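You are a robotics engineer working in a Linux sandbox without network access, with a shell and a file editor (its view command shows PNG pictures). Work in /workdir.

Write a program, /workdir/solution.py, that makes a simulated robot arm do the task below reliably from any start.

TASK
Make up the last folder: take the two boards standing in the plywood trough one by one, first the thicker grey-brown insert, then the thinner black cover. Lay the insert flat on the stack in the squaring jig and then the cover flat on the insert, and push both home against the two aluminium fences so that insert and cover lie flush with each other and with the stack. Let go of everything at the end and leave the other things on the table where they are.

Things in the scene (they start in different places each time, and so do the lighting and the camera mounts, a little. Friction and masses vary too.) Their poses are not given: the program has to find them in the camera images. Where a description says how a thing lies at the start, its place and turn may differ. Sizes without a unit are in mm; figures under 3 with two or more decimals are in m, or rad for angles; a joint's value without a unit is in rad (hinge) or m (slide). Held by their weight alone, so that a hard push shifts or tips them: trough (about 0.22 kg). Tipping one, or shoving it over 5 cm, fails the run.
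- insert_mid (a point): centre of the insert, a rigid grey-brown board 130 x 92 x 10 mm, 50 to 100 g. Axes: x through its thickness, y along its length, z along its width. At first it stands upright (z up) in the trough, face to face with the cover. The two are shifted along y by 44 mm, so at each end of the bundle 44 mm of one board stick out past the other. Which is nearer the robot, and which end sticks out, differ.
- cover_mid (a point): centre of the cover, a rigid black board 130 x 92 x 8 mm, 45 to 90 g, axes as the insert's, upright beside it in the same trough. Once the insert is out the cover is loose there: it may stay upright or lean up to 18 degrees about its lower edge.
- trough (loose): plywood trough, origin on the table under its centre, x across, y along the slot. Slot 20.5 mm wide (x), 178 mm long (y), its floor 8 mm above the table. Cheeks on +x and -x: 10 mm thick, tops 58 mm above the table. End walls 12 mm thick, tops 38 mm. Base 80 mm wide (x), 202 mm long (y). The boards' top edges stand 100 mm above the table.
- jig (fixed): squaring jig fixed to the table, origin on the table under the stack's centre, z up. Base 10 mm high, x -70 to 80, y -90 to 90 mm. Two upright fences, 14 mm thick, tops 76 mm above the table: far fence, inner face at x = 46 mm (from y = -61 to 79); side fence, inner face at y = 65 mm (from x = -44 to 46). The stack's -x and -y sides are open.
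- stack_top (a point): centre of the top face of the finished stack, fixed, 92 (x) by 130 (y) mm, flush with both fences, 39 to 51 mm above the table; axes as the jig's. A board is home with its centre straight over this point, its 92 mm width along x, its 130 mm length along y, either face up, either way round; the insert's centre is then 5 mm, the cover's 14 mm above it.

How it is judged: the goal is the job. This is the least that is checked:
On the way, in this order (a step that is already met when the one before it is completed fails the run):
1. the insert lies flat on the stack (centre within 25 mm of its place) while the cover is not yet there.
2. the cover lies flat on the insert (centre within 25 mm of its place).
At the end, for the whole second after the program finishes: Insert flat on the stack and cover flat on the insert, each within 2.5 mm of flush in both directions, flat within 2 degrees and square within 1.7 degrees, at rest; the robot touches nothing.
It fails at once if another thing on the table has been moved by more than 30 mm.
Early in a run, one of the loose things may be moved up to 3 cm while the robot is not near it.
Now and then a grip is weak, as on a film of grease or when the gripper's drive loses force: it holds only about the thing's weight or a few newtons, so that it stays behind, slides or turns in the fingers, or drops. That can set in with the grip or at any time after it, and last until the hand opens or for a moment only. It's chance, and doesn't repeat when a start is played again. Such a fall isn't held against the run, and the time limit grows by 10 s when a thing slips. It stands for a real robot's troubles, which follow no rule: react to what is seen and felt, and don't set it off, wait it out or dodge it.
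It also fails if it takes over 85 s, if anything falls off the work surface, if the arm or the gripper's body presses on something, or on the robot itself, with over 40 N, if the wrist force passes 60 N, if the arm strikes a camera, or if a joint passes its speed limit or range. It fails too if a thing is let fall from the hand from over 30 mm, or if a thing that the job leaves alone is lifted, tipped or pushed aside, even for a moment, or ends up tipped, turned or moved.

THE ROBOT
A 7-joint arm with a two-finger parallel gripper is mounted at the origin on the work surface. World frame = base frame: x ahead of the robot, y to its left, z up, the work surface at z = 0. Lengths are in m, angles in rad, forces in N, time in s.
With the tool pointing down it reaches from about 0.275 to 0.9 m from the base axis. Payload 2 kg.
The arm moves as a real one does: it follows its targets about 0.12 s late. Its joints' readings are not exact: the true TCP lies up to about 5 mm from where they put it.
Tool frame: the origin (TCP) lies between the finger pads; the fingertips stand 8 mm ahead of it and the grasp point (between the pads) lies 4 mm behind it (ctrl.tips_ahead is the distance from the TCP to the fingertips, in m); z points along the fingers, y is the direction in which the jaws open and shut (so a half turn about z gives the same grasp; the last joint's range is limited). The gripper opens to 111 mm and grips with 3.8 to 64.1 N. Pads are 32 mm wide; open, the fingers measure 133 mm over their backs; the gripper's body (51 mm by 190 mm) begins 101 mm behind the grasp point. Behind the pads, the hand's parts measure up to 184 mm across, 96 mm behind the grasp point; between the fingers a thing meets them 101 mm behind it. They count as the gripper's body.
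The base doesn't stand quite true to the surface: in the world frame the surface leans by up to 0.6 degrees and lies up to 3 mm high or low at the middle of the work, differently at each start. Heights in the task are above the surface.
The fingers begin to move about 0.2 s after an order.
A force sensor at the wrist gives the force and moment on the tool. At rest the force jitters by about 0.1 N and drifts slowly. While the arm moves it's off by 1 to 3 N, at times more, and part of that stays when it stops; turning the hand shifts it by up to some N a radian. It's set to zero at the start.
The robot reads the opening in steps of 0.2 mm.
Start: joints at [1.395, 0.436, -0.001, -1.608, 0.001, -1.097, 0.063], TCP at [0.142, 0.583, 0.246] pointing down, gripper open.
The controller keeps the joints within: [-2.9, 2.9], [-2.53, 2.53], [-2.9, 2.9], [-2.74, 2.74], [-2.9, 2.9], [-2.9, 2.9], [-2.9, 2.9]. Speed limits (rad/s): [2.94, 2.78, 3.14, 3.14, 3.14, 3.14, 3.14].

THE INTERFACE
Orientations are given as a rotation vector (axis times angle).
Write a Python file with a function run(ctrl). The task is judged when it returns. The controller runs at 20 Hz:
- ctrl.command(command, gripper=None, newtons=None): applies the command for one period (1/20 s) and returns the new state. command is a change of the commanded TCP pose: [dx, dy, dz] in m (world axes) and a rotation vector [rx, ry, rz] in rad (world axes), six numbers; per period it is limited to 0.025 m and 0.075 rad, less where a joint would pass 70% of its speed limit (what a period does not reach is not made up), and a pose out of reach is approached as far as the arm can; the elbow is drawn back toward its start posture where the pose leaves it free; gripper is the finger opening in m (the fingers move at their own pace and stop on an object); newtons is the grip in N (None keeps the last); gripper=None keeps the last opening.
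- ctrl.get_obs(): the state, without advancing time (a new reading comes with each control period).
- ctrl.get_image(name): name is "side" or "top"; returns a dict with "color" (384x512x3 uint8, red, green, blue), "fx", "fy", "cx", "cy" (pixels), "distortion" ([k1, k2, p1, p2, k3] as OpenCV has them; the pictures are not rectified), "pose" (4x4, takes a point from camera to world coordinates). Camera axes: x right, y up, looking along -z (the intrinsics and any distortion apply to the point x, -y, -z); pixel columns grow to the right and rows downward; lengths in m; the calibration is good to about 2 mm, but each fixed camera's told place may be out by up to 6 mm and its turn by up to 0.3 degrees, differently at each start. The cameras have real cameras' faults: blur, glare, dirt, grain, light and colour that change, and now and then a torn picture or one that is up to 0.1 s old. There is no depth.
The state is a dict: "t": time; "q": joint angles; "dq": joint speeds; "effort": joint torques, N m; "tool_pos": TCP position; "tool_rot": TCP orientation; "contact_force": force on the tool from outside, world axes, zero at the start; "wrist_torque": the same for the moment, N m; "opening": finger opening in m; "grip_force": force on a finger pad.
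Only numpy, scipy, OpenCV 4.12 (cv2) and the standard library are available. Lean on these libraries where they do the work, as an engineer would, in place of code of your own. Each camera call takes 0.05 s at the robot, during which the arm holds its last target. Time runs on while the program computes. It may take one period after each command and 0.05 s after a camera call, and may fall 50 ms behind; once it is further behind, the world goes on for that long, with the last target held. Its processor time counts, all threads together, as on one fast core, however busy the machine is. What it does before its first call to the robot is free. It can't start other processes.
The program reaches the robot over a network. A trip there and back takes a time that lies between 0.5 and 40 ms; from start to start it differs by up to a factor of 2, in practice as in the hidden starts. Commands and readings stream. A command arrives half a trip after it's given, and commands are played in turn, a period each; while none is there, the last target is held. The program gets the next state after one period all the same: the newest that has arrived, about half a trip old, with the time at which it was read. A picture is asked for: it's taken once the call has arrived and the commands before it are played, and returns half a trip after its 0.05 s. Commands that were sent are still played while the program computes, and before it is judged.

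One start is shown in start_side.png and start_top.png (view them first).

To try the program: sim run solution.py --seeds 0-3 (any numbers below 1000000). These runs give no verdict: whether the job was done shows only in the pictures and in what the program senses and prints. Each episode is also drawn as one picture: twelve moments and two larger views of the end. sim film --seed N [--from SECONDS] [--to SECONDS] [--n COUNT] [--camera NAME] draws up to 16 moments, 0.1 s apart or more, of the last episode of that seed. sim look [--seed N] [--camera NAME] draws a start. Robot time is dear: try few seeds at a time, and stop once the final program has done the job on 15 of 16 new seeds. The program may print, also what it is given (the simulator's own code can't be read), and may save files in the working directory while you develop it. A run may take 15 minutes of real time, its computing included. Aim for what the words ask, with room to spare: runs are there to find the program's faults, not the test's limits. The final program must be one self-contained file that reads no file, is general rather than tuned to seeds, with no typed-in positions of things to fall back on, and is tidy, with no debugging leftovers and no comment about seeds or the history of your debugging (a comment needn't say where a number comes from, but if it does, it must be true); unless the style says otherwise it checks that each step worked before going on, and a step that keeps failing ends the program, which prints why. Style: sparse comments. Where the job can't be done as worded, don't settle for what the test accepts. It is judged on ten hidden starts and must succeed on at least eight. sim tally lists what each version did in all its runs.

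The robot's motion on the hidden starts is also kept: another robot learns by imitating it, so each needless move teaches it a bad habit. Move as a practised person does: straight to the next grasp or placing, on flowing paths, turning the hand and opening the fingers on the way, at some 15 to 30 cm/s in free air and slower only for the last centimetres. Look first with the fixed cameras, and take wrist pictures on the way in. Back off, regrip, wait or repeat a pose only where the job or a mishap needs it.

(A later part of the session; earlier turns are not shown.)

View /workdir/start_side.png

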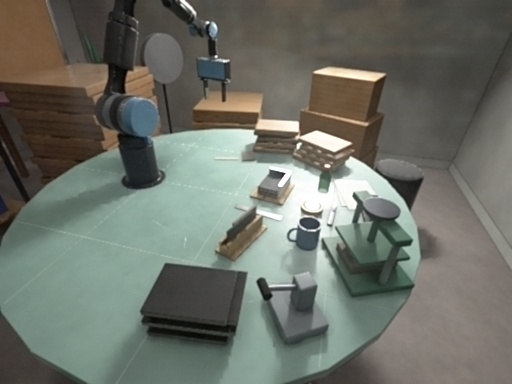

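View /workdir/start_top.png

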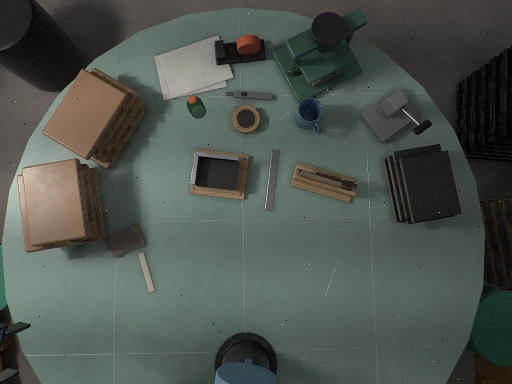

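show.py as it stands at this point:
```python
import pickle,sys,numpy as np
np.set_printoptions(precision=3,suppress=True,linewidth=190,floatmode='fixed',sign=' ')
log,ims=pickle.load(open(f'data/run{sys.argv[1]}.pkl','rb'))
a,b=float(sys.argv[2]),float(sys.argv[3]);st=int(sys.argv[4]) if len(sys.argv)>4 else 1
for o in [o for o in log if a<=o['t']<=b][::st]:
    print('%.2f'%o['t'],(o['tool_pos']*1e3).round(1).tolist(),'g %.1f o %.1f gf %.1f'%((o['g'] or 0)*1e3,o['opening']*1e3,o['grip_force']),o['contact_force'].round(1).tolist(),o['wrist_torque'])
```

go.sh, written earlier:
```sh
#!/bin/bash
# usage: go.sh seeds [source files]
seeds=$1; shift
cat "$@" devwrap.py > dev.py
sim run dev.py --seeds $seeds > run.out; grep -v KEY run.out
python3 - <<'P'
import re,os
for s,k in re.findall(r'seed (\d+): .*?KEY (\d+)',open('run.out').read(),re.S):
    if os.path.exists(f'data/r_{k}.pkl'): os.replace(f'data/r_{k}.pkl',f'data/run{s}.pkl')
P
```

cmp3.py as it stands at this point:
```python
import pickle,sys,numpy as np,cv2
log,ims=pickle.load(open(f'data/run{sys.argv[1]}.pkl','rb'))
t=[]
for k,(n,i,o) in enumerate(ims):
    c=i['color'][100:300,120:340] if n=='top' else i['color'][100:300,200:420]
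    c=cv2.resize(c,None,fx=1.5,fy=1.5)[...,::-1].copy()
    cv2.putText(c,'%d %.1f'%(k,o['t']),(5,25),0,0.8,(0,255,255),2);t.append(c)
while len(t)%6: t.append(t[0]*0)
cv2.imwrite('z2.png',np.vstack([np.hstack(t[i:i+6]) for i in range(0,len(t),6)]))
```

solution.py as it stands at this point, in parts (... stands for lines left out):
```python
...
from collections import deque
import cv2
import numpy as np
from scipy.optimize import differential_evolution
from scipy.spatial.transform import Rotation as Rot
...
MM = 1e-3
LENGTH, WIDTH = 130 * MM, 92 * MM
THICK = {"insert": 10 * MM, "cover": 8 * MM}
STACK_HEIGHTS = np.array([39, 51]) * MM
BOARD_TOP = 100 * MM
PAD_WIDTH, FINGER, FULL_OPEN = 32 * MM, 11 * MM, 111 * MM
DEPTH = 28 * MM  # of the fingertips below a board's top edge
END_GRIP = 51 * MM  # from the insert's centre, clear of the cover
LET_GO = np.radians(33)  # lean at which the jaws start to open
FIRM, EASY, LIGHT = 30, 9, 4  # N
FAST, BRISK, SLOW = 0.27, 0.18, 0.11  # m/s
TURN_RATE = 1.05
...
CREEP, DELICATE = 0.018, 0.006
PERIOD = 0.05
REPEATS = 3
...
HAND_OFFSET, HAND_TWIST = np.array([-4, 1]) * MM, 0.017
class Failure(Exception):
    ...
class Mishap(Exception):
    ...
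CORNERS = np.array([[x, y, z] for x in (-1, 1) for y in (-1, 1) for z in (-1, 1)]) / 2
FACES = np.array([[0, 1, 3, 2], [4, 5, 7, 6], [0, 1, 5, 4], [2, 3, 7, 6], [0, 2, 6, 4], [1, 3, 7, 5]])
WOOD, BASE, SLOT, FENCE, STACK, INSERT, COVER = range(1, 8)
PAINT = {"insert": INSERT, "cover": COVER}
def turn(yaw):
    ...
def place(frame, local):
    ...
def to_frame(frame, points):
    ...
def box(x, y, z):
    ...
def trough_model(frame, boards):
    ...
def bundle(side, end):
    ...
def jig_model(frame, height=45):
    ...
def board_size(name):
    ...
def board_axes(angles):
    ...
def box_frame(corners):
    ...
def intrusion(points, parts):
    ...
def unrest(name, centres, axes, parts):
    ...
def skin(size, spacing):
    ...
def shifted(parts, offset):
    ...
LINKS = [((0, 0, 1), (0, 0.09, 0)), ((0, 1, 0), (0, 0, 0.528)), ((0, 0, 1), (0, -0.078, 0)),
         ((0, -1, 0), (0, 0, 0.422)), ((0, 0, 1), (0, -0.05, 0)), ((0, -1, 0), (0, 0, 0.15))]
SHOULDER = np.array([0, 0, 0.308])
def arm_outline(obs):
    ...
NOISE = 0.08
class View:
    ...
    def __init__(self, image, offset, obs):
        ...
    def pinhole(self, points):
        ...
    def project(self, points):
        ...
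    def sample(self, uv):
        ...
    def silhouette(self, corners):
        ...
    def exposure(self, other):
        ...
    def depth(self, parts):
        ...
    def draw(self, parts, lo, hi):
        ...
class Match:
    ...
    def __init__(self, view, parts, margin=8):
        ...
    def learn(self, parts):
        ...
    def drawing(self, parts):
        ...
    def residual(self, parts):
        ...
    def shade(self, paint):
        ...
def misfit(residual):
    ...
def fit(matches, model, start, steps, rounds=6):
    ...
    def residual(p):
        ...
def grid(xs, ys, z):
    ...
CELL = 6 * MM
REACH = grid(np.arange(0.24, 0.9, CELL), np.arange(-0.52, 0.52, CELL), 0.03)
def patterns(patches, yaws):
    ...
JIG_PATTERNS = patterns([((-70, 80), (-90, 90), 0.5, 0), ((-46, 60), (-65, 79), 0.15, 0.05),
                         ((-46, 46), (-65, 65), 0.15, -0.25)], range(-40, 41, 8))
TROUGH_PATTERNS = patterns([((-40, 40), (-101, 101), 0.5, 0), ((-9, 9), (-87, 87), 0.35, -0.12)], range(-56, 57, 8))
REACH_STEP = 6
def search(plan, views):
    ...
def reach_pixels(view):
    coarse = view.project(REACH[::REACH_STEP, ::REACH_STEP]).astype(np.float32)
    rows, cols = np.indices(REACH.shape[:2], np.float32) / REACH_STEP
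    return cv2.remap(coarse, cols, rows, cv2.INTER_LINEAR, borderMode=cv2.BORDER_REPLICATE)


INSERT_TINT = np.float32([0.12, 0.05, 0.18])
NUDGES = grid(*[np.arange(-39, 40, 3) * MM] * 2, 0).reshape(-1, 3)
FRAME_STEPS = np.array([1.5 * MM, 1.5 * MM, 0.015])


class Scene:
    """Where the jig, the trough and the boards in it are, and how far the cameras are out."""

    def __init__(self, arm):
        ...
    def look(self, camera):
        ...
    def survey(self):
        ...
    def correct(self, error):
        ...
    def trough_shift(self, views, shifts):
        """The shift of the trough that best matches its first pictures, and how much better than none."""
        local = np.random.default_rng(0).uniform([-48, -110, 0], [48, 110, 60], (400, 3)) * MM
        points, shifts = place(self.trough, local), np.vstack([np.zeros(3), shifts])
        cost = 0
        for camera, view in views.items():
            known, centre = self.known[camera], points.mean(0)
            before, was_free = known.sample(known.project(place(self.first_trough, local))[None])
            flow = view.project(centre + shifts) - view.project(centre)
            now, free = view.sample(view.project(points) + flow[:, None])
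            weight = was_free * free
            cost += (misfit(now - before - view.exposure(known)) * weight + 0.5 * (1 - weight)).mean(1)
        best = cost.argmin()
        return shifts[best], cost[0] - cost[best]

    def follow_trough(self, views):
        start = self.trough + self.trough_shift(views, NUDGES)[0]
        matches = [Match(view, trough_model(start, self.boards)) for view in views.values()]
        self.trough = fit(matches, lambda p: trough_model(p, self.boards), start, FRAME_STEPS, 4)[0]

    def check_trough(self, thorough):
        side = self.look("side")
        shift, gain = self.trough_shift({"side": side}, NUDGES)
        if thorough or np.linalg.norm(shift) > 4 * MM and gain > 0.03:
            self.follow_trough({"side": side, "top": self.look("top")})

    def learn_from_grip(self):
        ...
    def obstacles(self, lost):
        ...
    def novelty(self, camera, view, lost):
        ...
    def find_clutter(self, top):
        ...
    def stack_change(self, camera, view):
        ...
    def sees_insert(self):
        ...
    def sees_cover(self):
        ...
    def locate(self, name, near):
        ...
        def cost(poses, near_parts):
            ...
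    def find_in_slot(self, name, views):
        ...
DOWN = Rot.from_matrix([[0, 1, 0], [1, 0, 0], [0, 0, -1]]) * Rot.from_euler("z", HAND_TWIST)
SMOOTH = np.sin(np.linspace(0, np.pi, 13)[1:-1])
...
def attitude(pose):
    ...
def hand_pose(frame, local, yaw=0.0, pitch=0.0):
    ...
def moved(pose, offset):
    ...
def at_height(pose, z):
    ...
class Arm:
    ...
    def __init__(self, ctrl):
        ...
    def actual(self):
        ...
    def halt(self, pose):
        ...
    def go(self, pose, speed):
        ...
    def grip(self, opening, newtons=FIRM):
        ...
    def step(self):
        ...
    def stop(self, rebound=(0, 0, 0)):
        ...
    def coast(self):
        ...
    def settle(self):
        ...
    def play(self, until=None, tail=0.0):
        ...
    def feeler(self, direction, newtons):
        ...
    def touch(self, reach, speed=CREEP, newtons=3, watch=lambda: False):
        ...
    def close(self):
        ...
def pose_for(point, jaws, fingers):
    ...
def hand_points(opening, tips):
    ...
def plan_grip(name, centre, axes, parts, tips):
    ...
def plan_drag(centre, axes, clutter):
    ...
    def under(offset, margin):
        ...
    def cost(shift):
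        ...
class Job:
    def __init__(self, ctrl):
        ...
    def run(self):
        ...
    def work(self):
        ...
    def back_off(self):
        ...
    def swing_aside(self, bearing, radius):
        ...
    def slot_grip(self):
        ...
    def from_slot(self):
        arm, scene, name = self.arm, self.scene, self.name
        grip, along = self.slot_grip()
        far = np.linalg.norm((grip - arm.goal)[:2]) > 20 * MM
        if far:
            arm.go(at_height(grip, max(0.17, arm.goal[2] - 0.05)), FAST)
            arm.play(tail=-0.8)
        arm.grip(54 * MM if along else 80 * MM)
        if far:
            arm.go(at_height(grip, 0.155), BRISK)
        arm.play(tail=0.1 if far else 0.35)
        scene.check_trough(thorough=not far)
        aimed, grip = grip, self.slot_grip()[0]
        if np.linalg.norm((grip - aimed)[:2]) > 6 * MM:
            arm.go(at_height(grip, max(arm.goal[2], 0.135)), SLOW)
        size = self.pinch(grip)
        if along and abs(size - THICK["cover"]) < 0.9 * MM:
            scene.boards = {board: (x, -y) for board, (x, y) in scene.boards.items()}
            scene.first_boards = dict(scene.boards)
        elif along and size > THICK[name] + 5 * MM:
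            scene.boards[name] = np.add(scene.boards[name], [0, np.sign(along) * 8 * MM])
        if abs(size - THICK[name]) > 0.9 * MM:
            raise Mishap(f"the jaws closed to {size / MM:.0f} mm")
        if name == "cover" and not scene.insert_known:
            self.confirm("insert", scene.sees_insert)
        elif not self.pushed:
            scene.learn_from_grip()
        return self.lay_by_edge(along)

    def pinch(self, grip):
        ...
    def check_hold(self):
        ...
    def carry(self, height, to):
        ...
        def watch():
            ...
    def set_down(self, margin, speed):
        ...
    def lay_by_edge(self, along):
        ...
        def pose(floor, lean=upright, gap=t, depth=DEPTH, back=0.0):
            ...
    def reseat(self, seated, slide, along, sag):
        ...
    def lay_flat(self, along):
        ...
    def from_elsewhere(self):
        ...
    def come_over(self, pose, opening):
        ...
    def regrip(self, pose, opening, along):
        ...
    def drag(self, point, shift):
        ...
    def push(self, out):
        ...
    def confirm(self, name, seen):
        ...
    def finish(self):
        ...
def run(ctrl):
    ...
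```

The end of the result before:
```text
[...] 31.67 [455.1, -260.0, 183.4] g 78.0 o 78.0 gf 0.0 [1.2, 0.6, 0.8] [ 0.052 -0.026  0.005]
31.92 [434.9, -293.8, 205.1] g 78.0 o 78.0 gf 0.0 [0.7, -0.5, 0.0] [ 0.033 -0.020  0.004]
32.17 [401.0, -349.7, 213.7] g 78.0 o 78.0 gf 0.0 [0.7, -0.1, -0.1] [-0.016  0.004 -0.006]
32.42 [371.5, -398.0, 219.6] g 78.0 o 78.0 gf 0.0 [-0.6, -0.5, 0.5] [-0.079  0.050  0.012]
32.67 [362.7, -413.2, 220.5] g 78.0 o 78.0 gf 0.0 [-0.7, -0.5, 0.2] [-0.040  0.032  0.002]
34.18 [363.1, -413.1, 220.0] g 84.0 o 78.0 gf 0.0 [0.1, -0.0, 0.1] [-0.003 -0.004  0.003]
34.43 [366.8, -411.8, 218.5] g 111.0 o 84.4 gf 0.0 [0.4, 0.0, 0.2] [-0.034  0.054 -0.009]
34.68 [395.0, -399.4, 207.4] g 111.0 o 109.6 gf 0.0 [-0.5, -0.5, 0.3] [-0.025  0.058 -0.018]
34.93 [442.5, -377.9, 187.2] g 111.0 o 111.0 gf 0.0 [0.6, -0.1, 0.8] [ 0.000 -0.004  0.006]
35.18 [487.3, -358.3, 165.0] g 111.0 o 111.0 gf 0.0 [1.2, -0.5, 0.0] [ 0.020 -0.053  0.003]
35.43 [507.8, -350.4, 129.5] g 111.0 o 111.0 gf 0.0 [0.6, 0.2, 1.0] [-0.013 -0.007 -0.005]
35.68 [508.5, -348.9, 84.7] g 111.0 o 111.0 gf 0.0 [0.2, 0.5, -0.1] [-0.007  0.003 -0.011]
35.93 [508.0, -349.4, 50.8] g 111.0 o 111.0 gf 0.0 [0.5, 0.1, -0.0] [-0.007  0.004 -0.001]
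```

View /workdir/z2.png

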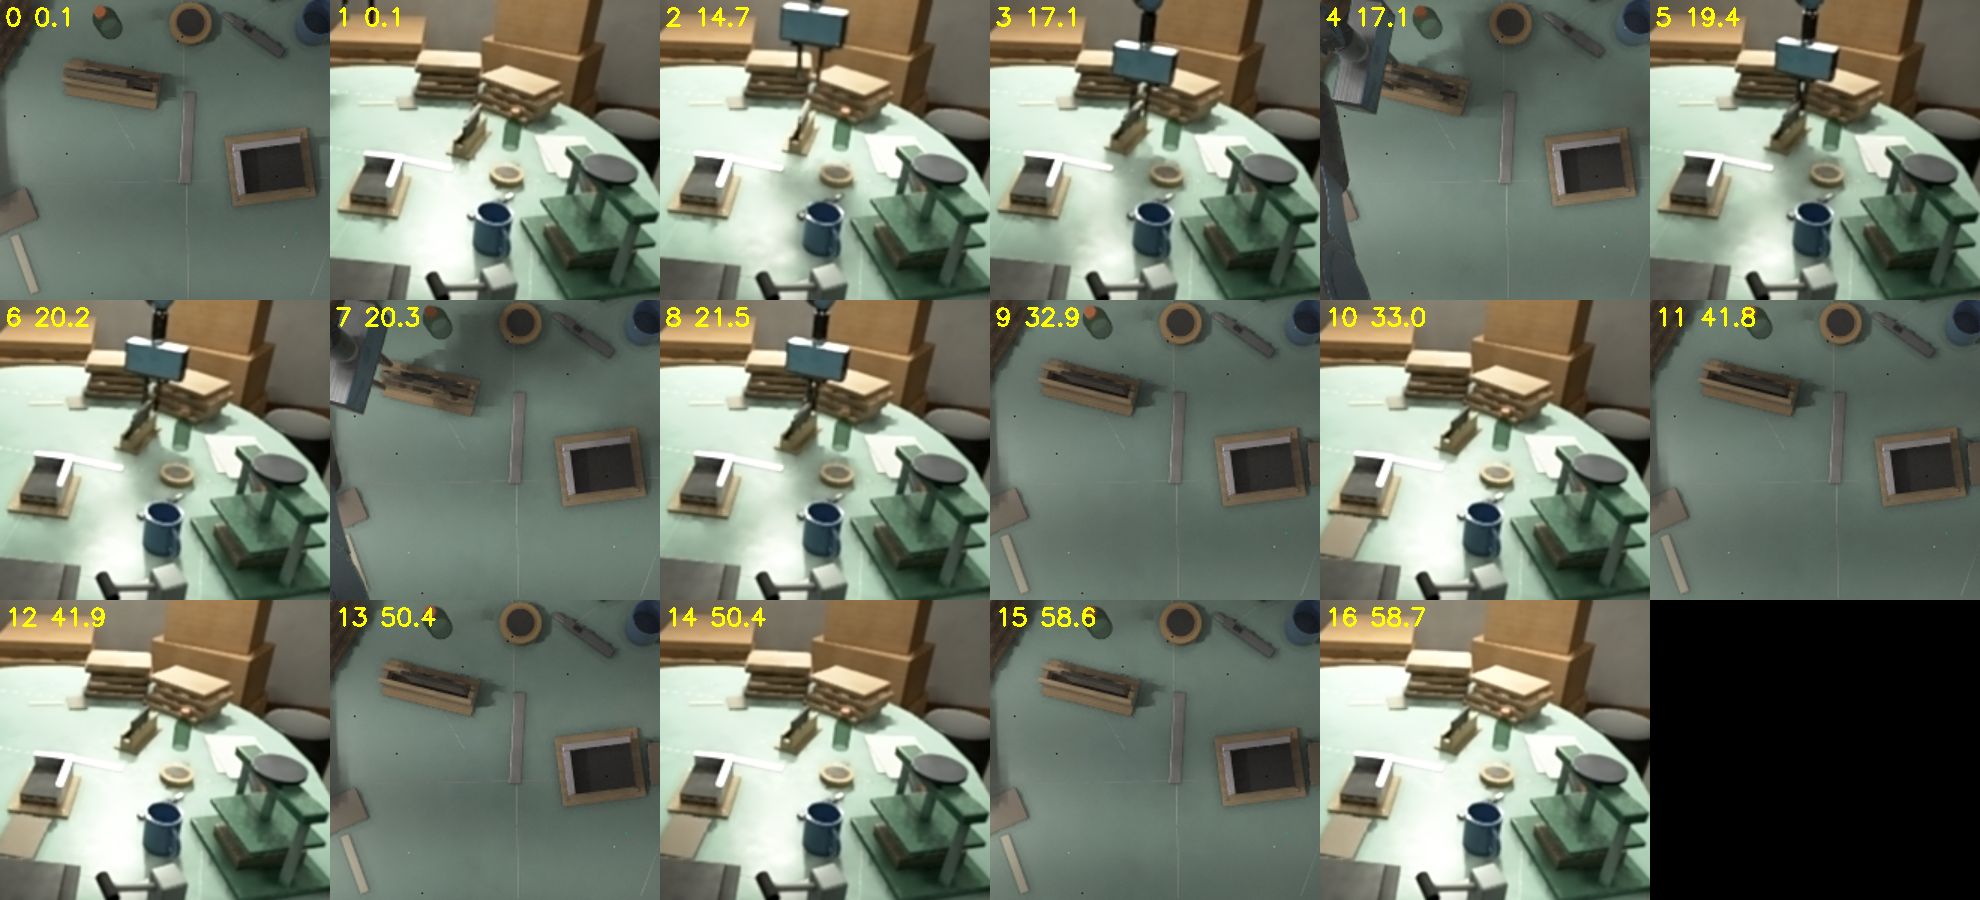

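```bash
cd /workdir && cat > rp.py <<'E'
import pickle,sys,numpy as np,cv2
import solution as S
np.set_printoptions(precision=4,suppress=True,linewidth=170)
class C:
    def __init__(s,n):
        s.log,s.ims=pickle.load(open(f'data/run{n}.pkl','rb'));s.k=-1;s.ctrl=s
    def get_image(s,n):
        s.k+=1; assert s.ims[s.k][0]==n,(s.k,n); return s.ims[s.k][1]
    def get_obs(s): return s.ims[s.k][2]
def view(c,sc,k):
    n,i,o=c.ims[k]; return S.View(i,sc.offset[n],o)
if __name__=='__main__':
    c=C(32);sc=S.Scene(c);print(sc.jig,sc.trough,sc.offset)
    print(sc.trough_shift({'side':view(c,sc,2)},S.NUDGES))
    c.k=2; sc.check_trough(True); print(sc.trough)
    sc.learn_from_grip(); print('jig',sc.jig,sc.trough)
    sc.check_trough(True); print(sc.trough)
    sc.learn_from_grip(); print('jig',sc.jig,sc.trough)
    for n in (31,1,2,22,23,24,25,26,28,29,4,5):
        c=C(n);sc=S.Scene(c); print(n,sc.trough_shift({'side':view(c,sc,2)},S.NUDGES))
E
python3 rp.py; python3 show.py 32 35.9 40 3
```

```text
[ 0.4843 -0.1758  0.1026] [ 0.6779  0.1617 -0.1939] {'top': array([ 0.0042, -0.0022,  0.    ]), 'side': array([ 0.0039, -0.0001,  0.0038])}
(array([0.   , 0.012, 0.   ]), np.float32(0.024696887))
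[ 0.6716  0.19   -0.2706]
jig [ 0.492  -0.1779  0.1026] [ 0.6716  0.19   -0.2706]
[ 0.6775  0.1885 -0.2438]
jig [ 0.4978 -0.1794  0.1026] [ 0.6775  0.1885 -0.2438]
31 (array([ 0.033, -0.006,  0.   ]), np.float32(0.28701288))
1 (array([0., 0., 0.]), np.float32(0.0))
2 (array([0., 0., 0.]), np.float32(0.0))
22 (array([0., 0., 0.]), np.float32(0.0))
23 (array([0., 0., 0.]), np.float32(0.0))
24 (array([0., 0., 0.]), np.float32(0.0))
25 (array([0., 0., 0.]), np.float32(0.0))
26 (array([0., 0., 0.]), np.float32(0.0))
28 (array([0., 0., 0.]), np.float32(0.0))
29 (array([0.   , 0.003, 0.   ]), np.float32(0.002337359))
4 (array([0., 0., 0.]), np.float32(0.0))
5 (array([0., 0., 0.]), np.float32(0.0))
35.93 [508.0, -349.4, 50.8] g 111.0 o 111.0 gf 0.0 [0.5, 0.1, -0.0] [-0.007  0.004 -0.001]
36.08 [508.0, -349.5, 38.5] g 111.0 o 111.0 gf 0.0 [-0.0, -0.1, -0.3] [ 0.009 -0.001 -0.001]
36.23 [508.2, -349.4, 32.1] g 111.0 o 111.0 gf 0.0 [0.1, -0.2, 0.1] [ 0.008 -0.006 -0.009]
36.38 [508.2, -349.5, 30.2] g 111.0 o 111.0 gf 0.0 [0.4, -0.2, 0.5] [ 0.005 -0.006 -0.005]
36.53 [508.2, -349.5, 29.4] g 111.0 o 111.0 gf 0.0 [0.4, -0.1, 0.7] [ 0.006 -0.005 -0.011]
36.68 [507.8, -349.3, 28.1] g 111.0 o 111.0 gf 0.0 [0.3, 0.1, 0.5] [-0.002 -0.002 -0.010]
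36.83 [507.6, -349.1, 26.9] g 111.0 o 111.0 gf 0.0 [0.3, -0.1, 0.5] [ 0.006 -0.001 -0.009]
36.98 [507.9, -349.3, 26.1] g 111.0 o 111.0 gf 0.0 [0.2, -0.2, 0.4] [-0.013  0.004 -0.009]
37.13 [508.0, -349.4, 25.2] g 111.0 o 111.0 gf 0.0 [0.4, 0.1, 0.3] [-0.011 -0.001 -0.010]
37.28 [508.1, -349.4, 24.3] g 111.0 o 111.0 gf 0.0 [0.1, -0.1, -0.0] [-0.004  0.003 -0.008]
37.43 [508.1, -349.4, 23.4] g 111.0 o 111.0 gf 0.0 [0.2, 0.1, 0.2] [-0.007 -0.000 -0.004]
37.58 [508.1, -349.4, 22.6] g 111.0 o 111.0 gf 0.0 [0.4, -0.3, 0.0] [-0.009 -0.001 -0.010]
37.73 [508.1, -349.4, 21.7] g 111.0 o 111.0 gf 0.0 [0.5, -0.1, 0.6] [-0.003 -0.007 -0.012]
37.88 [508.1, -349.4, 20.8] g 111.0 o 111.0 gf 0.0 [0.4, -0.2, 0.4] [-0.000  0.000 -0.012]
38.03 [508.1, -349.4, 19.9] g 111.0 o 111.0 gf 0.0 [0.3, -0.2, 0.3] [-0.012  0.002 -0.015]
38.18 [508.1, -349.5, 19.5] g 99.0 o 111.0 gf 3.3 [-0.3, 1.3, 6.8] [ 0.317  0.550 -0.112]
38.33 [508.2, -349.4, 19.8] g 81.0 o 109.1 gf 0.0 [0.3, -0.3, 0.2] [-0.009 -0.001 -0.013]
38.48 [508.1, -349.3, 20.3] g 63.0 o 93.1 gf 0.0 [0.2, -0.2, 0.2] [-0.002  0.001 -0.013]
38.63 [508.1, -349.4, 20.8] g 45.0 o 75.2 gf 0.0 [0.3, -0.3, 0.2] [-0.008  0.004 -0.010]
38.78 [508.2, -349.4, 21.0] g 27.0 o 57.3 gf 0.0 [0.3, -0.4, 0.0] [-0.001 -0.003 -0.008]
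38.93 [508.2, -349.4, 21.1] g 9.0 o 39.4 gf 0.0 [0.3, -0.3, 0.2] [ 0.001 -0.002 -0.006]
39.08 [508.2, -349.5, 21.3] g 0.0 o 21.3 gf 0.0 [0.1, -0.4, 0.3] [-0.009  0.006 -0.012]
39.23 [508.3, -349.5, 21.4] g 0.0 o 4.0 gf 0.0 [0.1, -0.4, 0.1] [-0.001  0.001 -0.009]
39.38 [508.3, -349.5, 21.5] g 6.4 o 0.4 gf 0.0 [0.1, -0.3, -0.0] [-0.013 -0.002 -0.010]
39.53 [508.2, -349.4, 21.9] g 24.4 o 0.4 gf 0.0 [0.4, -0.3, 0.0] [-0.010 -0.007 -0.011]
39.68 [507.5, -348.9, 27.2] g 30.0 o 12.3 gf 0.0 [-0.1, -0.0, -0.9] [-0.016  0.013 -0.004]
39.83 [507.8, -349.2, 44.1] g 30.0 o 27.9 gf 0.0 [-0.1, 0.2, -0.5] [-0.011  0.008 -0.010]
39.98 [508.6, -349.7, 69.9] g 30.0 o 29.9 gf 0.0 [-0.0, -0.2, 0.0] [-0.017  0.004 -0.014]
```

```bash
cd /workdir && python3 - <<'E'
s=open('solution.py').read()
def rep(a,b,n=1):
    global s
    assert s.count(a)==n,(a,s.count(a))
    s=s.replace(a,b)
rep('''NUDGES = grid(*[np.arange(-39, 40, 3) * MM] * 2, 0).reshape(-1, 3)
''','''NUDGES = np.vstack([grid(*[np.arange(-35, 36, 5) * MM] * 2, yaw).reshape(-1, 3) for yaw in (0, -0.12, 0.12)])
''')
rep('''        points, shifts = place(self.trough, local), np.vstack([np.zeros(3), shifts])
        cost = 0
        for camera, view in views.items():
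            known, centre = self.known[camera], points.mean(0)
            before, was_free = known.sample(known.project(place(self.first_trough, local))[None])
            flow = view.project(centre + shifts) - view.project(centre)
            now, free = view.sample(view.project(points) + flow[:, None])
''','''        shifts, cost = np.vstack([np.zeros(3), shifts]), 0
        for camera, view in views.items():
            known, uv = self.known[camera], view.project(place(self.trough, local))
            before, was_free = known.sample(known.project(place(self.first_trough, local))[None])
            flow = [(view.project(place(self.trough + step, local)) - uv) / MM for step in np.eye(3) * MM]
            now, free = view.sample(uv + np.tensordot(shifts, flow, 1))
''')
rep('''        side = self.look("side")
        shift, gain = self.trough_shift({"side": side}, NUDGES)
        if thorough or np.linalg.norm(shift) > 4 * MM and gain > 0.03:
            self.follow_trough({"side": side, "top": self.look("top")})
''','''        """Find the trough anew if it seems to have moved; true if that was done."""
        side = self.look("side")
        anew = thorough or self.trough_shift({"side": side}, NUDGES)[1] > 0.02
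        if anew:
            self.follow_trough({"side": side, "top": self.look("top")})
        return anew
''')
rep('''        scene.check_trough(thorough=not far)
''','''        if scene.check_trough(thorough=not far):
            self.doubt = np.minimum(self.doubt + 3 * MM, 9 * MM)
''')
rep('''        elif not self.pushed:
            scene.learn_from_grip()
''','''        elif np.array_equal(scene.trough, scene.first_trough) and not self.pushed:
            scene.learn_from_grip()
''')
open('solution.py','w').write(s)
E
cat > rp2.py <<'E'
from rp import *
import time
for n in (31,32,1,2,3,11,12,13,14,15,16,17,18,19,21,22,23,24,25,26,28,29,4,5,7):
    try:
        c=C(n);sc=S.Scene(c)
    except AssertionError: print(n,'order');continue
    sides=[k for k,(m,i,o) in enumerate(c.ims) if m=='side']
    t=time.process_time(); r=sc.trough_shift({'side':view(c,sc,sides[1])},S.NUDGES); t=time.process_time()-t
    out=[n,r,'%.3f'%t]
    if n in (31,32):
        print(sc.trough+r[0]); sc.follow_trough({'side':view(c,sc,sides[1])}); print(sc.trough)
    elif len(sides)>3:
        c.k=sides[2]-1; t0=sc.trough.copy(); sc.learn_from_grip()
        out+=[c.ims[sides[3]][2]['t'].__round__(1),(sc.first_trough-t0)[:2],sc.trough_shift({'side':view(c,sc,sides[3])},S.NUDGES)]
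    print(*out)
E
python3 rp2.py
```

```text
[ 0.663   0.059  -0.2953]
[ 0.6542  0.0506 -0.2478]
31 (array([ 0.035, -0.005,  0.12 ]), np.float32(0.2920044)) 0.184
[ 0.6779  0.1817 -0.0739]
[ 0.6788  0.1918 -0.0516]
32 (array([0.  , 0.02, 0.12]), np.float32(0.049947202)) 0.177
1 (array([0., 0., 0.]), np.float32(0.0)) 0.122 19.0 [ 0.0073 -0.0032] (array([0., 0., 0.]), np.float32(0.0))
2 (array([0., 0., 0.]), np.float32(0.0)) 0.105 30.6 [-0.0019  0.0005] (array([0., 0., 0.]), np.float32(0.0))
3 (array([0., 0., 0.]), np.float32(0.0)) 0.100
11 (array([0.   , 0.005, 0.   ]), np.float32(0.006444156)) 0.165 18.9 [ 0.0068 -0.0015] (array([0.005, 0.015, 0.   ]), np.float32(0.00047016144))
12 (array([0., 0., 0.]), np.float32(0.0)) 0.141 18.0 [ 0.007  -0.0001] (array([0.   , 0.005, 0.   ]), np.float32(0.0025149286))
13 (array([0., 0., 0.]), np.float32(0.0)) 0.106
14 (array([0., 0., 0.]), np.float32(0.0)) 0.096 9.1 [0.0039 0.0007] (array([ 0.005, -0.005,  0.   ]), np.float32(0.028274074))
15 (array([0., 0., 0.]), np.float32(0.0)) 0.099
16 (array([0., 0., 0.]), np.float32(0.0)) 0.123
17 (array([0.   , 0.005, 0.   ]), np.float32(0.017392099)) 0.106 10.8 [0. 0.] (array([-0.01,  0.03,  0.12]), np.float32(0.11256623))
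18 (array([0., 0., 0.]), np.float32(0.0)) 0.111
19 (array([0., 0., 0.]), np.float32(0.0)) 0.125 9.7 [0. 0.] (array([0., 0., 0.]), np.float32(0.0))
21 (array([0.   , 0.005, 0.   ]), np.float32(0.0044901967)) 0.093 10.2 [0. 0.] (array([0., 0., 0.]), np.float32(0.0))
22 (array([0., 0., 0.]), np.float32(0.0)) 0.099 6.0 [0. 0.] (array([ 0.   , -0.005,  0.   ]), np.float32(0.0043876767))
23 (array([0., 0., 0.]), np.float32(0.0)) 0.141 19.2 [0.003  0.0001] (array([0., 0., 0.]), np.float32(0.0))
24 (array([0., 0., 0.]), np.float32(0.0)) 0.092 16.3 [0.003  0.0005] (array([0., 0., 0.]), np.float32(0.0))
25 (array([0., 0., 0.]), np.float32(0.0)) 0.106 18.1 [ 0.002  -0.0004] (array([0., 0., 0.]), np.float32(0.0))
26 (array([0., 0., 0.]), np.float32(0.0)) 0.110 17.9 [0.0029 0.0008] (array([0.   , 0.005, 0.   ]), np.float32(0.005019799))
28 (array([0., 0., 0.]), np.float32(0.0)) 0.108 16.1 [0. 0.] (array([-0.005,  0.   ,  0.   ]), np.float32(0.023982733))
29 (array([0.   , 0.005, 0.   ]), np.float32(0.00036127865)) 0.115 18.8 [0. 0.] (array([0., 0., 0.]), np.float32(0.0))
4 (array([0., 0., 0.]), np.float32(0.0)) 0.104 18.3 [0. 0.] (array([0., 0., 0.]), np.float32(0.0))
5 (array([0., 0., 0.]), np.float32(0.0)) 0.141 17.1 [0. 0.] (array([0., 0., 0.]), np.float32(0.0))
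7 (array([ 0.   , -0.005,  0.   ]), np.float32(0.0045081973)) 0.120 18.1 [0. 0.] (array([-0.005, -0.01 ,  0.   ]), np.float32(0.047834717))
```

```bash
cd /workdir && ./go.sh 32 "dict(yaw=0.12)"; ./go.sh 33 "dict(dir=-1.5)"
```

```text
seed 32: ran (43.99 s, 0.24 s of it while the program computed)
  peaks (forces smoothed over 0.04 s; joint_speed as a share of its limit): {'wrist_N': 15.12, 'joint_speed': 0.47}
  printed:
    SHOVED to [ 0.68   0.19   0.053 -0.074  0.     0.   ] from [ 0.678  0.162 -0.194] t 11.7667
    follow [ 0.679  0.189 -0.07 ]
    follow [ 0.676  0.181 -0.063]
    Insert and cover are home.
seed 32 drawn, picture: /workdir/pics/film_68_32.png
1 run
seed 33: ran (77.81 s, 2.37 s of it while the program computed)
  peaks (forces smoothed over 0.04 s; joint_speed as a share of its limit): {'wrist_N': 22.48, 'joint_speed': 0.39}
  printed:
    SHOVED to [ 0.607 -0.277  0.053  0.159  0.     0.   ] from [ 0.601 -0.25   0.159] t 13.9167
    follow [ 0.608 -0.277  0.169]
    insert: the grip is weak
    follow [ 0.608 -0.274  0.176]
    follow [ 0.613 -0.304  0.132]
    cover: the push did not end at the side of the stack
    follow [ 0.609 -0.275  0.162]
    follow [ 0.609 -0.275  0.162]
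    Insert and cover are home.
seed 33 drawn, picture: /workdir/pics/film_69_33.png
1 run
```

```bash
cd /workdir && sed -i 's/\[100:300,120:340\]/[100:300,170:390]/; s/\[100:300,200:420\]/[120:320,130:350]/' cmp3.py && python3 cmp3.py 33
```

View /workdir/z2.png

View /workdir/pics/film_69_33.png

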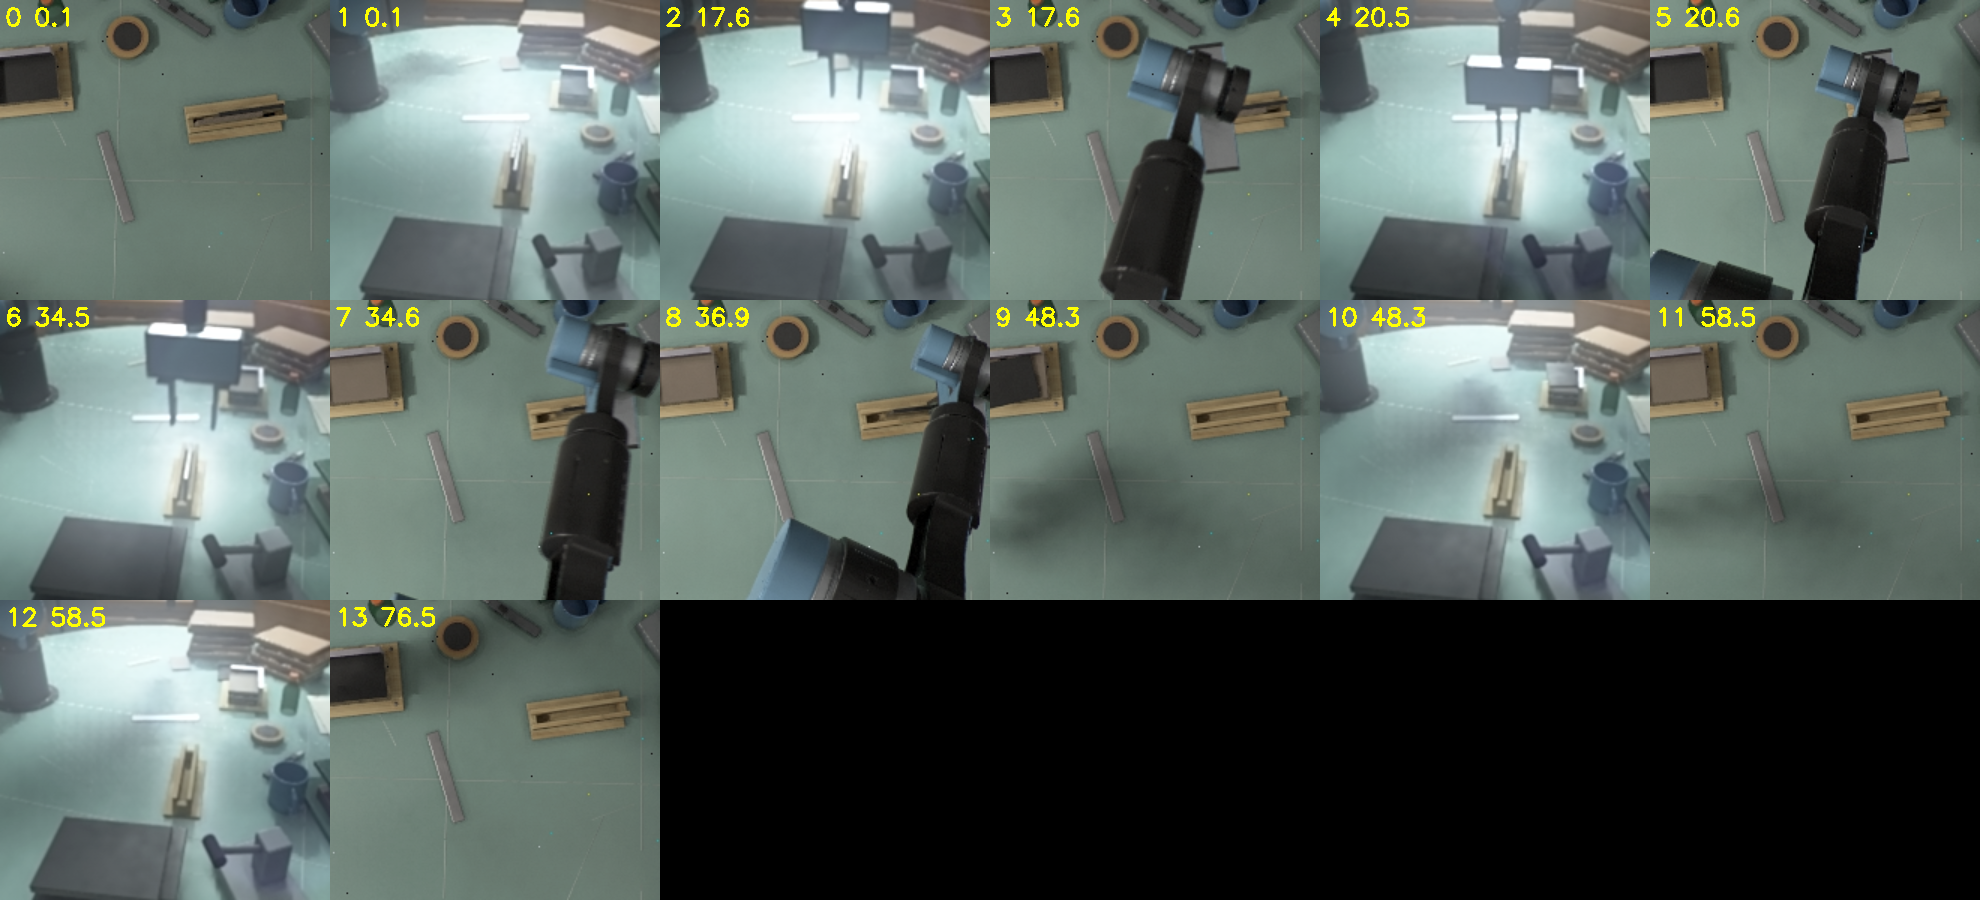

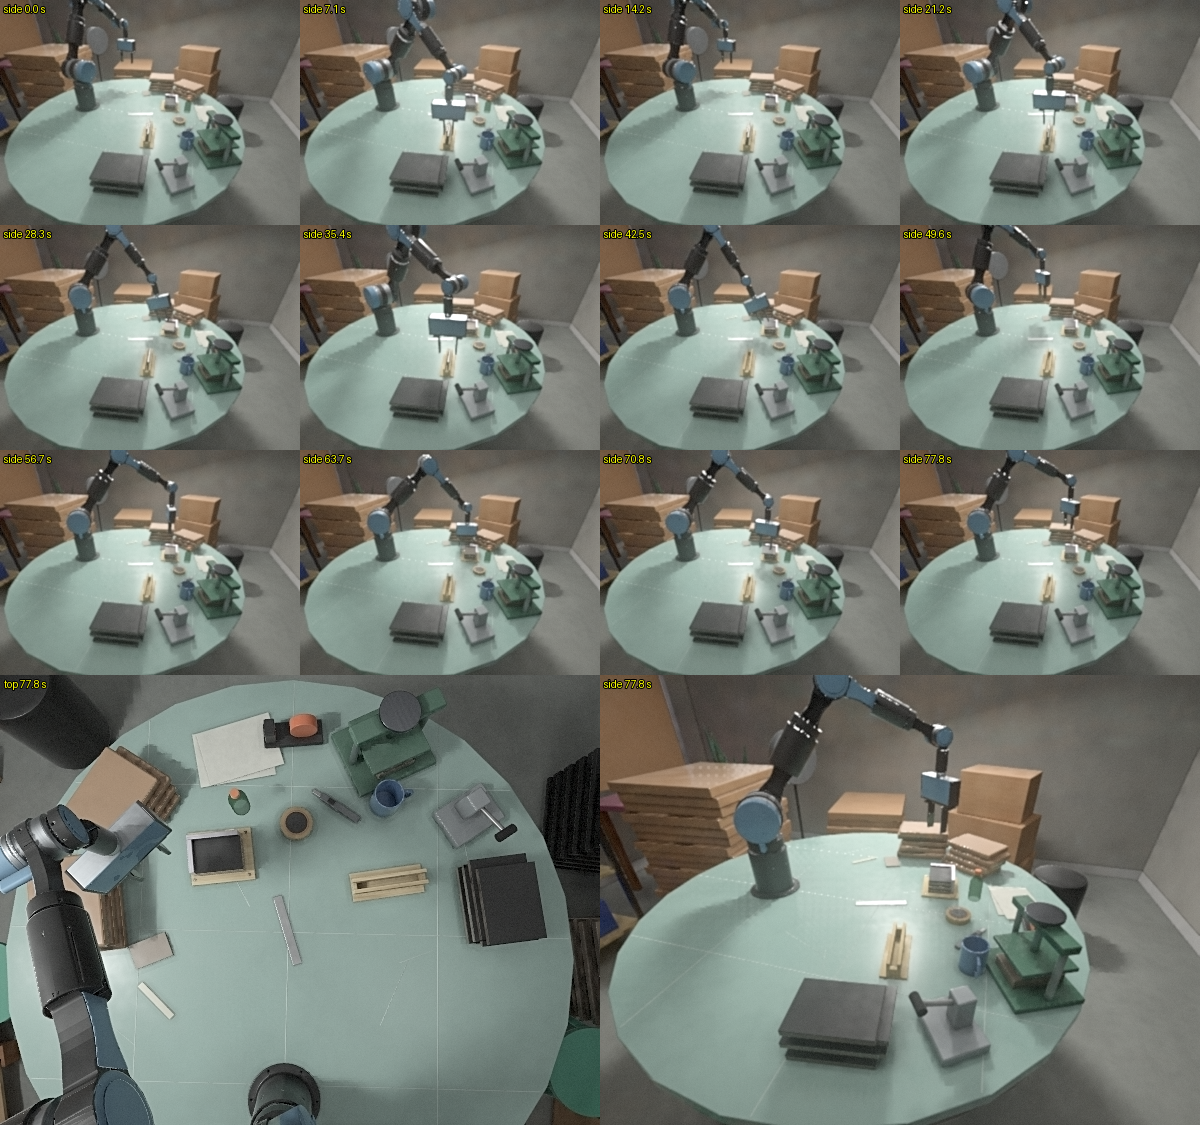

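```bash
cd /workdir && cat > rp3.py <<'E'
from rp import *
c=C(33);sc=S.Scene(c);print(sc.trough,sc.boards)
def show(ks):
    vs={c.ims[k][0]:view(c,sc,k) for k in ks}
    for m in vs: print('  ',m,sc.trough_shift({m:vs[m]},S.NUDGES))
    print('   both',sc.trough_shift(vs,S.NUDGES))
    return vs
sc.follow_trough(show((2,3)));print(sc.trough)
sc.follow_trough(show((4,5)));print(sc.trough)
sc.boards.pop('insert')
vs=show((6,7))
for st in (sc.trough,sc.trough+sc.trough_shift(vs,S.NUDGES)[0]):
    ms=[S.Match(v,S.trough_model(sc.trough,sc.boards)+S.trough_model(sc.trough+sc.trough_shift(vs,S.NUDGES)[0],sc.boards)) for v in vs.values()]
    print(S.fit(ms,lambda p:S.trough_model(p,sc.boards),st,S.FRAME_STEPS,4))
    for m in ms: print('     ',S.fit([m],lambda p:S.trough_model(p,sc.boards),st,S.FRAME_STEPS,4))
ims=[]
for k in (6,7):
    v=vs[c.ims[k][0]]; ims.append((c.ims[k][1]['color'][...,::-1]*(0.4+0.6*v.free[...,None])).astype(np.uint8))
cv2.imwrite('z.png',np.hstack(ims))
E
python3 rp3.py
```

View /workdir/z.png

```text
[ 0.6008 -0.2496  0.1588] {'insert': (-0.0045000000000000005, 0.022), 'cover': (0.0055, -0.022)}
   side (array([ 0.01 , -0.035,  0.   ]), np.float32(0.22423829))
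   top (array([ 0.02 , -0.035, -0.12 ]), np.float32(0.004211724))
   both (array([ 0.01 , -0.035,  0.   ]), np.float32(0.22696269))
[ 0.6083 -0.2766  0.1687]
   side (array([ 0.005, -0.02 ,  0.   ]), np.float32(0.015083432))
   top (array([ 0.005,  0.   , -0.12 ]), np.float32(0.0025288463))
   both (array([ 0.   , -0.005,  0.   ]), np.float32(0.0043168664))
[ 0.6083 -0.2743  0.1758]
   side (array([ 0.005, -0.03 , -0.12 ]), np.float32(0.08392137))
   top (array([-0.01 , -0.005, -0.12 ]), np.float32(0.010720849))
   both (array([ 0.005, -0.035,  0.   ]), np.float32(0.044319034))
(array([ 0.6096, -0.2759,  0.1628]), np.float32(243.01564))
      (array([ 0.6084, -0.2752,  0.1707]), np.float32(192.90086))
      (array([ 0.6115, -0.2757,  0.1825]), np.float32(44.87358))
(array([ 0.6125, -0.2987,  0.1792]), np.float32(623.871))
      (array([ 0.6128, -0.2984,  0.1692]), np.float32(297.16638))
      (array([ 0.6103, -0.3028,  0.2407]), np.float32(291.83154))
```

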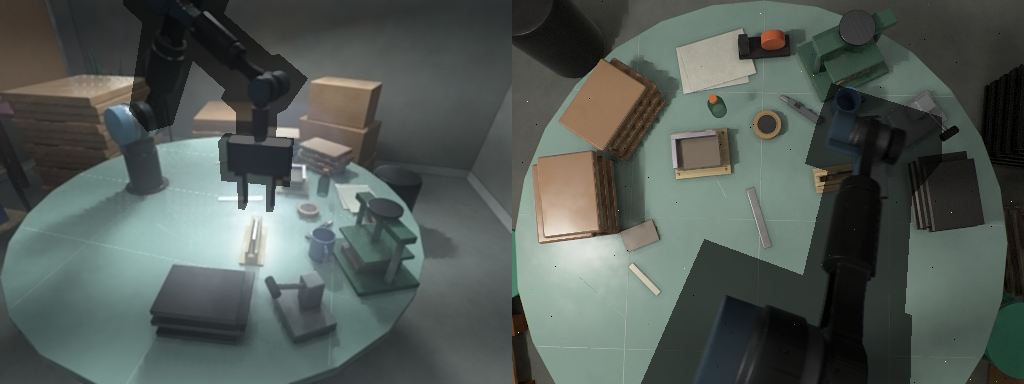

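```bash
cd /workdir && python3 - <<'E'
s=open('solution.py').read()
def rep(a,b,n=1):
    global s
    assert s.count(a)==n,(a,s.count(a))
    s=s.replace(a,b)
rep('''        start = self.trough + self.trough_shift(views, NUDGES)[0]
        matches = [Match(view, trough_model(start, self.boards)) for view in views.values()]
        self.trough = fit(matches, lambda p: trough_model(p, self.boards), start, FRAME_STEPS, 4)[0]
''','''        def model(frame):
            return trough_model(frame, self.boards)

        starts = np.unique([self.trough, self.trough + self.trough_shift(views, NUDGES)[0]], axis=0)
        matches = [Match(view, model(starts[0]) + model(starts[-1])) for view in views.values()]
        self.trough = min((fit(matches, model, start, FRAME_STEPS, 4) for start in starts), key=lambda f: f[1])[0]
''')
rep('''            weight = was_free * free
            cost += (misfit(now - before - view.exposure(known)) * weight + 0.5 * (1 - weight)).mean(1)
''','''            weight, change = was_free * free, now - before
            change -= (weight[:, None] @ change) / (weight.sum(1)[:, None, None] + 1)
            cost += (misfit(change) * weight + 0.5 * (1 - weight)).mean(1)
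''')
open('solution.py','w').write(s)
E
python3 rp3.py; sed -i 's/(31,32,1,/(31,32,33,1,/; s/in (31,32):/in (31,32,33):/' rp2.py; python3 rp2.py
```

```text
[ 0.6008 -0.2496  0.1588] {'insert': (-0.0045000000000000005, 0.022), 'cover': (0.0055, -0.022)}
   side (array([ 0.01, -0.03,  0.  ]), np.float32(0.11465153))
   top (array([ 0.02 , -0.035, -0.12 ]), np.float32(0.004496455))
   both (array([ 0.01, -0.03,  0.  ]), np.float32(0.117458045))
[ 0.6081 -0.2751  0.169 ]
   side (array([0., 0., 0.]), np.float32(0.0))
   top (array([-0.015,  0.01 , -0.12 ]), np.float32(0.0017952025))
   both (array([0., 0., 0.]), np.float32(0.0))
[ 0.6084 -0.274   0.1745]
   side (array([0., 0., 0.]), np.float32(0.0))
   top (array([-0.01 , -0.005, -0.12 ]), np.float32(0.023923576))
   both (array([ 0.   , -0.005,  0.   ]), np.float32(0.015616417))
(array([ 0.6096, -0.2759,  0.163 ]), np.float32(173.79051))
      (array([ 0.6084, -0.2752,  0.171 ]), np.float32(123.12623))
      (array([ 0.6115, -0.2757,  0.1819]), np.float32(44.71082))
(array([ 0.6096, -0.2759,  0.1632]), np.float32(172.86731))
      (array([ 0.6085, -0.2753,  0.1704]), np.float32(123.335335))
      (array([ 0.6116, -0.2757,  0.1824]), np.float32(44.49382))
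[ 0.663   0.059  -0.4153]
[ 0.6537  0.0502 -0.2758]
31 (array([ 0.035, -0.005,  0.   ]), np.float32(0.3697011)) 0.094
[ 0.6829  0.1917 -0.0739]
[ 0.679   0.1953 -0.045 ]
32 (array([0.005, 0.03 , 0.12 ]), np.float32(0.11705676)) 0.082
[ 0.6108 -0.2796  0.1588]
[ 0.6081 -0.2749  0.1687]
33 (array([ 0.01, -0.03,  0.  ]), np.float32(0.11465153)) 0.080
1 (array([0., 0., 0.]), np.float32(0.0)) 0.082 19.0 [ 0.0073 -0.0032] (array([0., 0., 0.]), np.float32(0.0))
2 (array([0., 0., 0.]), np.float32(0.0)) 0.074 30.6 [-0.0019  0.0005] (array([0., 0., 0.]), np.float32(0.0))
3 (array([0., 0., 0.]), np.float32(0.0)) 0.095
11 (array([0., 0., 0.]), np.float32(0.0)) 0.077 18.9 [ 0.0068 -0.0015] (array([0., 0., 0.]), np.float32(0.0))
12 (array([0., 0., 0.]), np.float32(0.0)) 0.080 18.0 [ 0.007  -0.0001] (array([0.   , 0.005, 0.   ]), np.float32(0.002451554))
13 (array([0., 0., 0.]), np.float32(0.0)) 0.085
14 (array([0., 0., 0.]), np.float32(0.0)) 0.096 9.1 [0.0039 0.0007] (array([ 0.005, -0.005,  0.   ]), np.float32(0.034983903))
15 (array([0., 0., 0.]), np.float32(0.0)) 0.070
16 (array([0., 0., 0.]), np.float32(0.0)) 0.071
17 (array([0., 0., 0.]), np.float32(0.0)) 0.076 10.8 [0. 0.] (array([-0.01 ,  0.005,  0.12 ]), np.float32(0.10650331))
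18 (array([0., 0., 0.]), np.float32(0.0)) 0.092
19 (array([0., 0., 0.]), np.float32(0.0)) 0.085 9.7 [0. 0.] (array([0., 0., 0.]), np.float32(0.0))
21 (array([0., 0., 0.]), np.float32(0.0)) 0.114 10.2 [0. 0.] (array([0., 0., 0.]), np.float32(0.0))
22 (array([0., 0., 0.]), np.float32(0.0)) 0.079 6.0 [0. 0.] (array([ 0.   , -0.005,  0.   ]), np.float32(0.005005032))
23 (array([0., 0., 0.]), np.float32(0.0)) 0.061 19.2 [0.003  0.0001] (array([0., 0., 0.]), np.float32(0.0))
24 (array([0., 0., 0.]), np.float32(0.0)) 0.071 16.3 [0.003  0.0005] (array([0., 0., 0.]), np.float32(0.0))
25 (array([0., 0., 0.]), np.float32(0.0)) 0.101 18.1 [ 0.002  -0.0004] (array([0., 0., 0.]), np.float32(0.0))
26 (array([0., 0., 0.]), np.float32(0.0)) 0.086 17.9 [0.0039 0.0011] (array([0.   , 0.005, 0.   ]), np.float32(0.041612744))
28 (array([0., 0., 0.]), np.float32(0.0)) 0.089 16.1 [ 0.0028 -0.0011] (array([0., 0., 0.]), np.float32(0.0))
29 (array([0., 0., 0.]), np.float32(0.0)) 0.087 18.8 [0. 0.] (array([0.005, 0.   , 0.   ]), np.float32(0.006290555))
4 (array([0., 0., 0.]), np.float32(0.0)) 0.068 18.3 [0. 0.] (array([0., 0., 0.]), np.float32(0.0))
5 (array([0., 0., 0.]), np.float32(0.0)) 0.084 17.1 [0. 0.] (array([0., 0., 0.]), np.float32(0.0))
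7 (array([0., 0., 0.]), np.float32(0.0)) 0.087 18.1 [0. 0.] (array([-0.005, -0.005,  0.   ]), np.float32(0.04334586))
```

```bash
cd /workdir && sed -i 's/NUDGES)\[1\] > 0.02/NUDGES)[1] > 0.03/' solution.py && ./go.sh 34 "dict(yaw=-0.1)"; ./go.sh 27 "(2,0.3,2.6,0.4,0.003)"
```

```text
seed 34: ran (47.15 s, 0.78 s of it while the program computed)
  peaks (forces smoothed over 0.04 s; joint_speed as a share of its limit): {'wrist_N': 8.98, 'joint_speed': 0.3}
  printed:
    SHOVED to [ 0.498 -0.137  0.053 -0.105  0.     0.   ] from [ 0.496 -0.165 -0.005] t 13.0583
    follow [ 0.502 -0.14  -0.091]
    insert: the grip is weak
    follow [ 0.504 -0.137 -0.068]
    follow [ 0.502 -0.137 -0.065]
    Insert and cover are home.
seed 34 drawn, picture: /workdir/pics/film_70_34.png
1 run
seed 27: ran (31.56 s, 1.15 s of it while the program computed)
  peaks (forces smoothed over 0.04 s; joint_speed as a share of its limit): {'wrist_N': 8.22, 'joint_speed': 0.39}
  printed:
    FAULT at 19.63 (+1.77)
    cover: it slipped out of the fingers
    Insert and cover are home.
seed 27 drawn, picture: /workdir/pics/film_71_27.png
1 run
```

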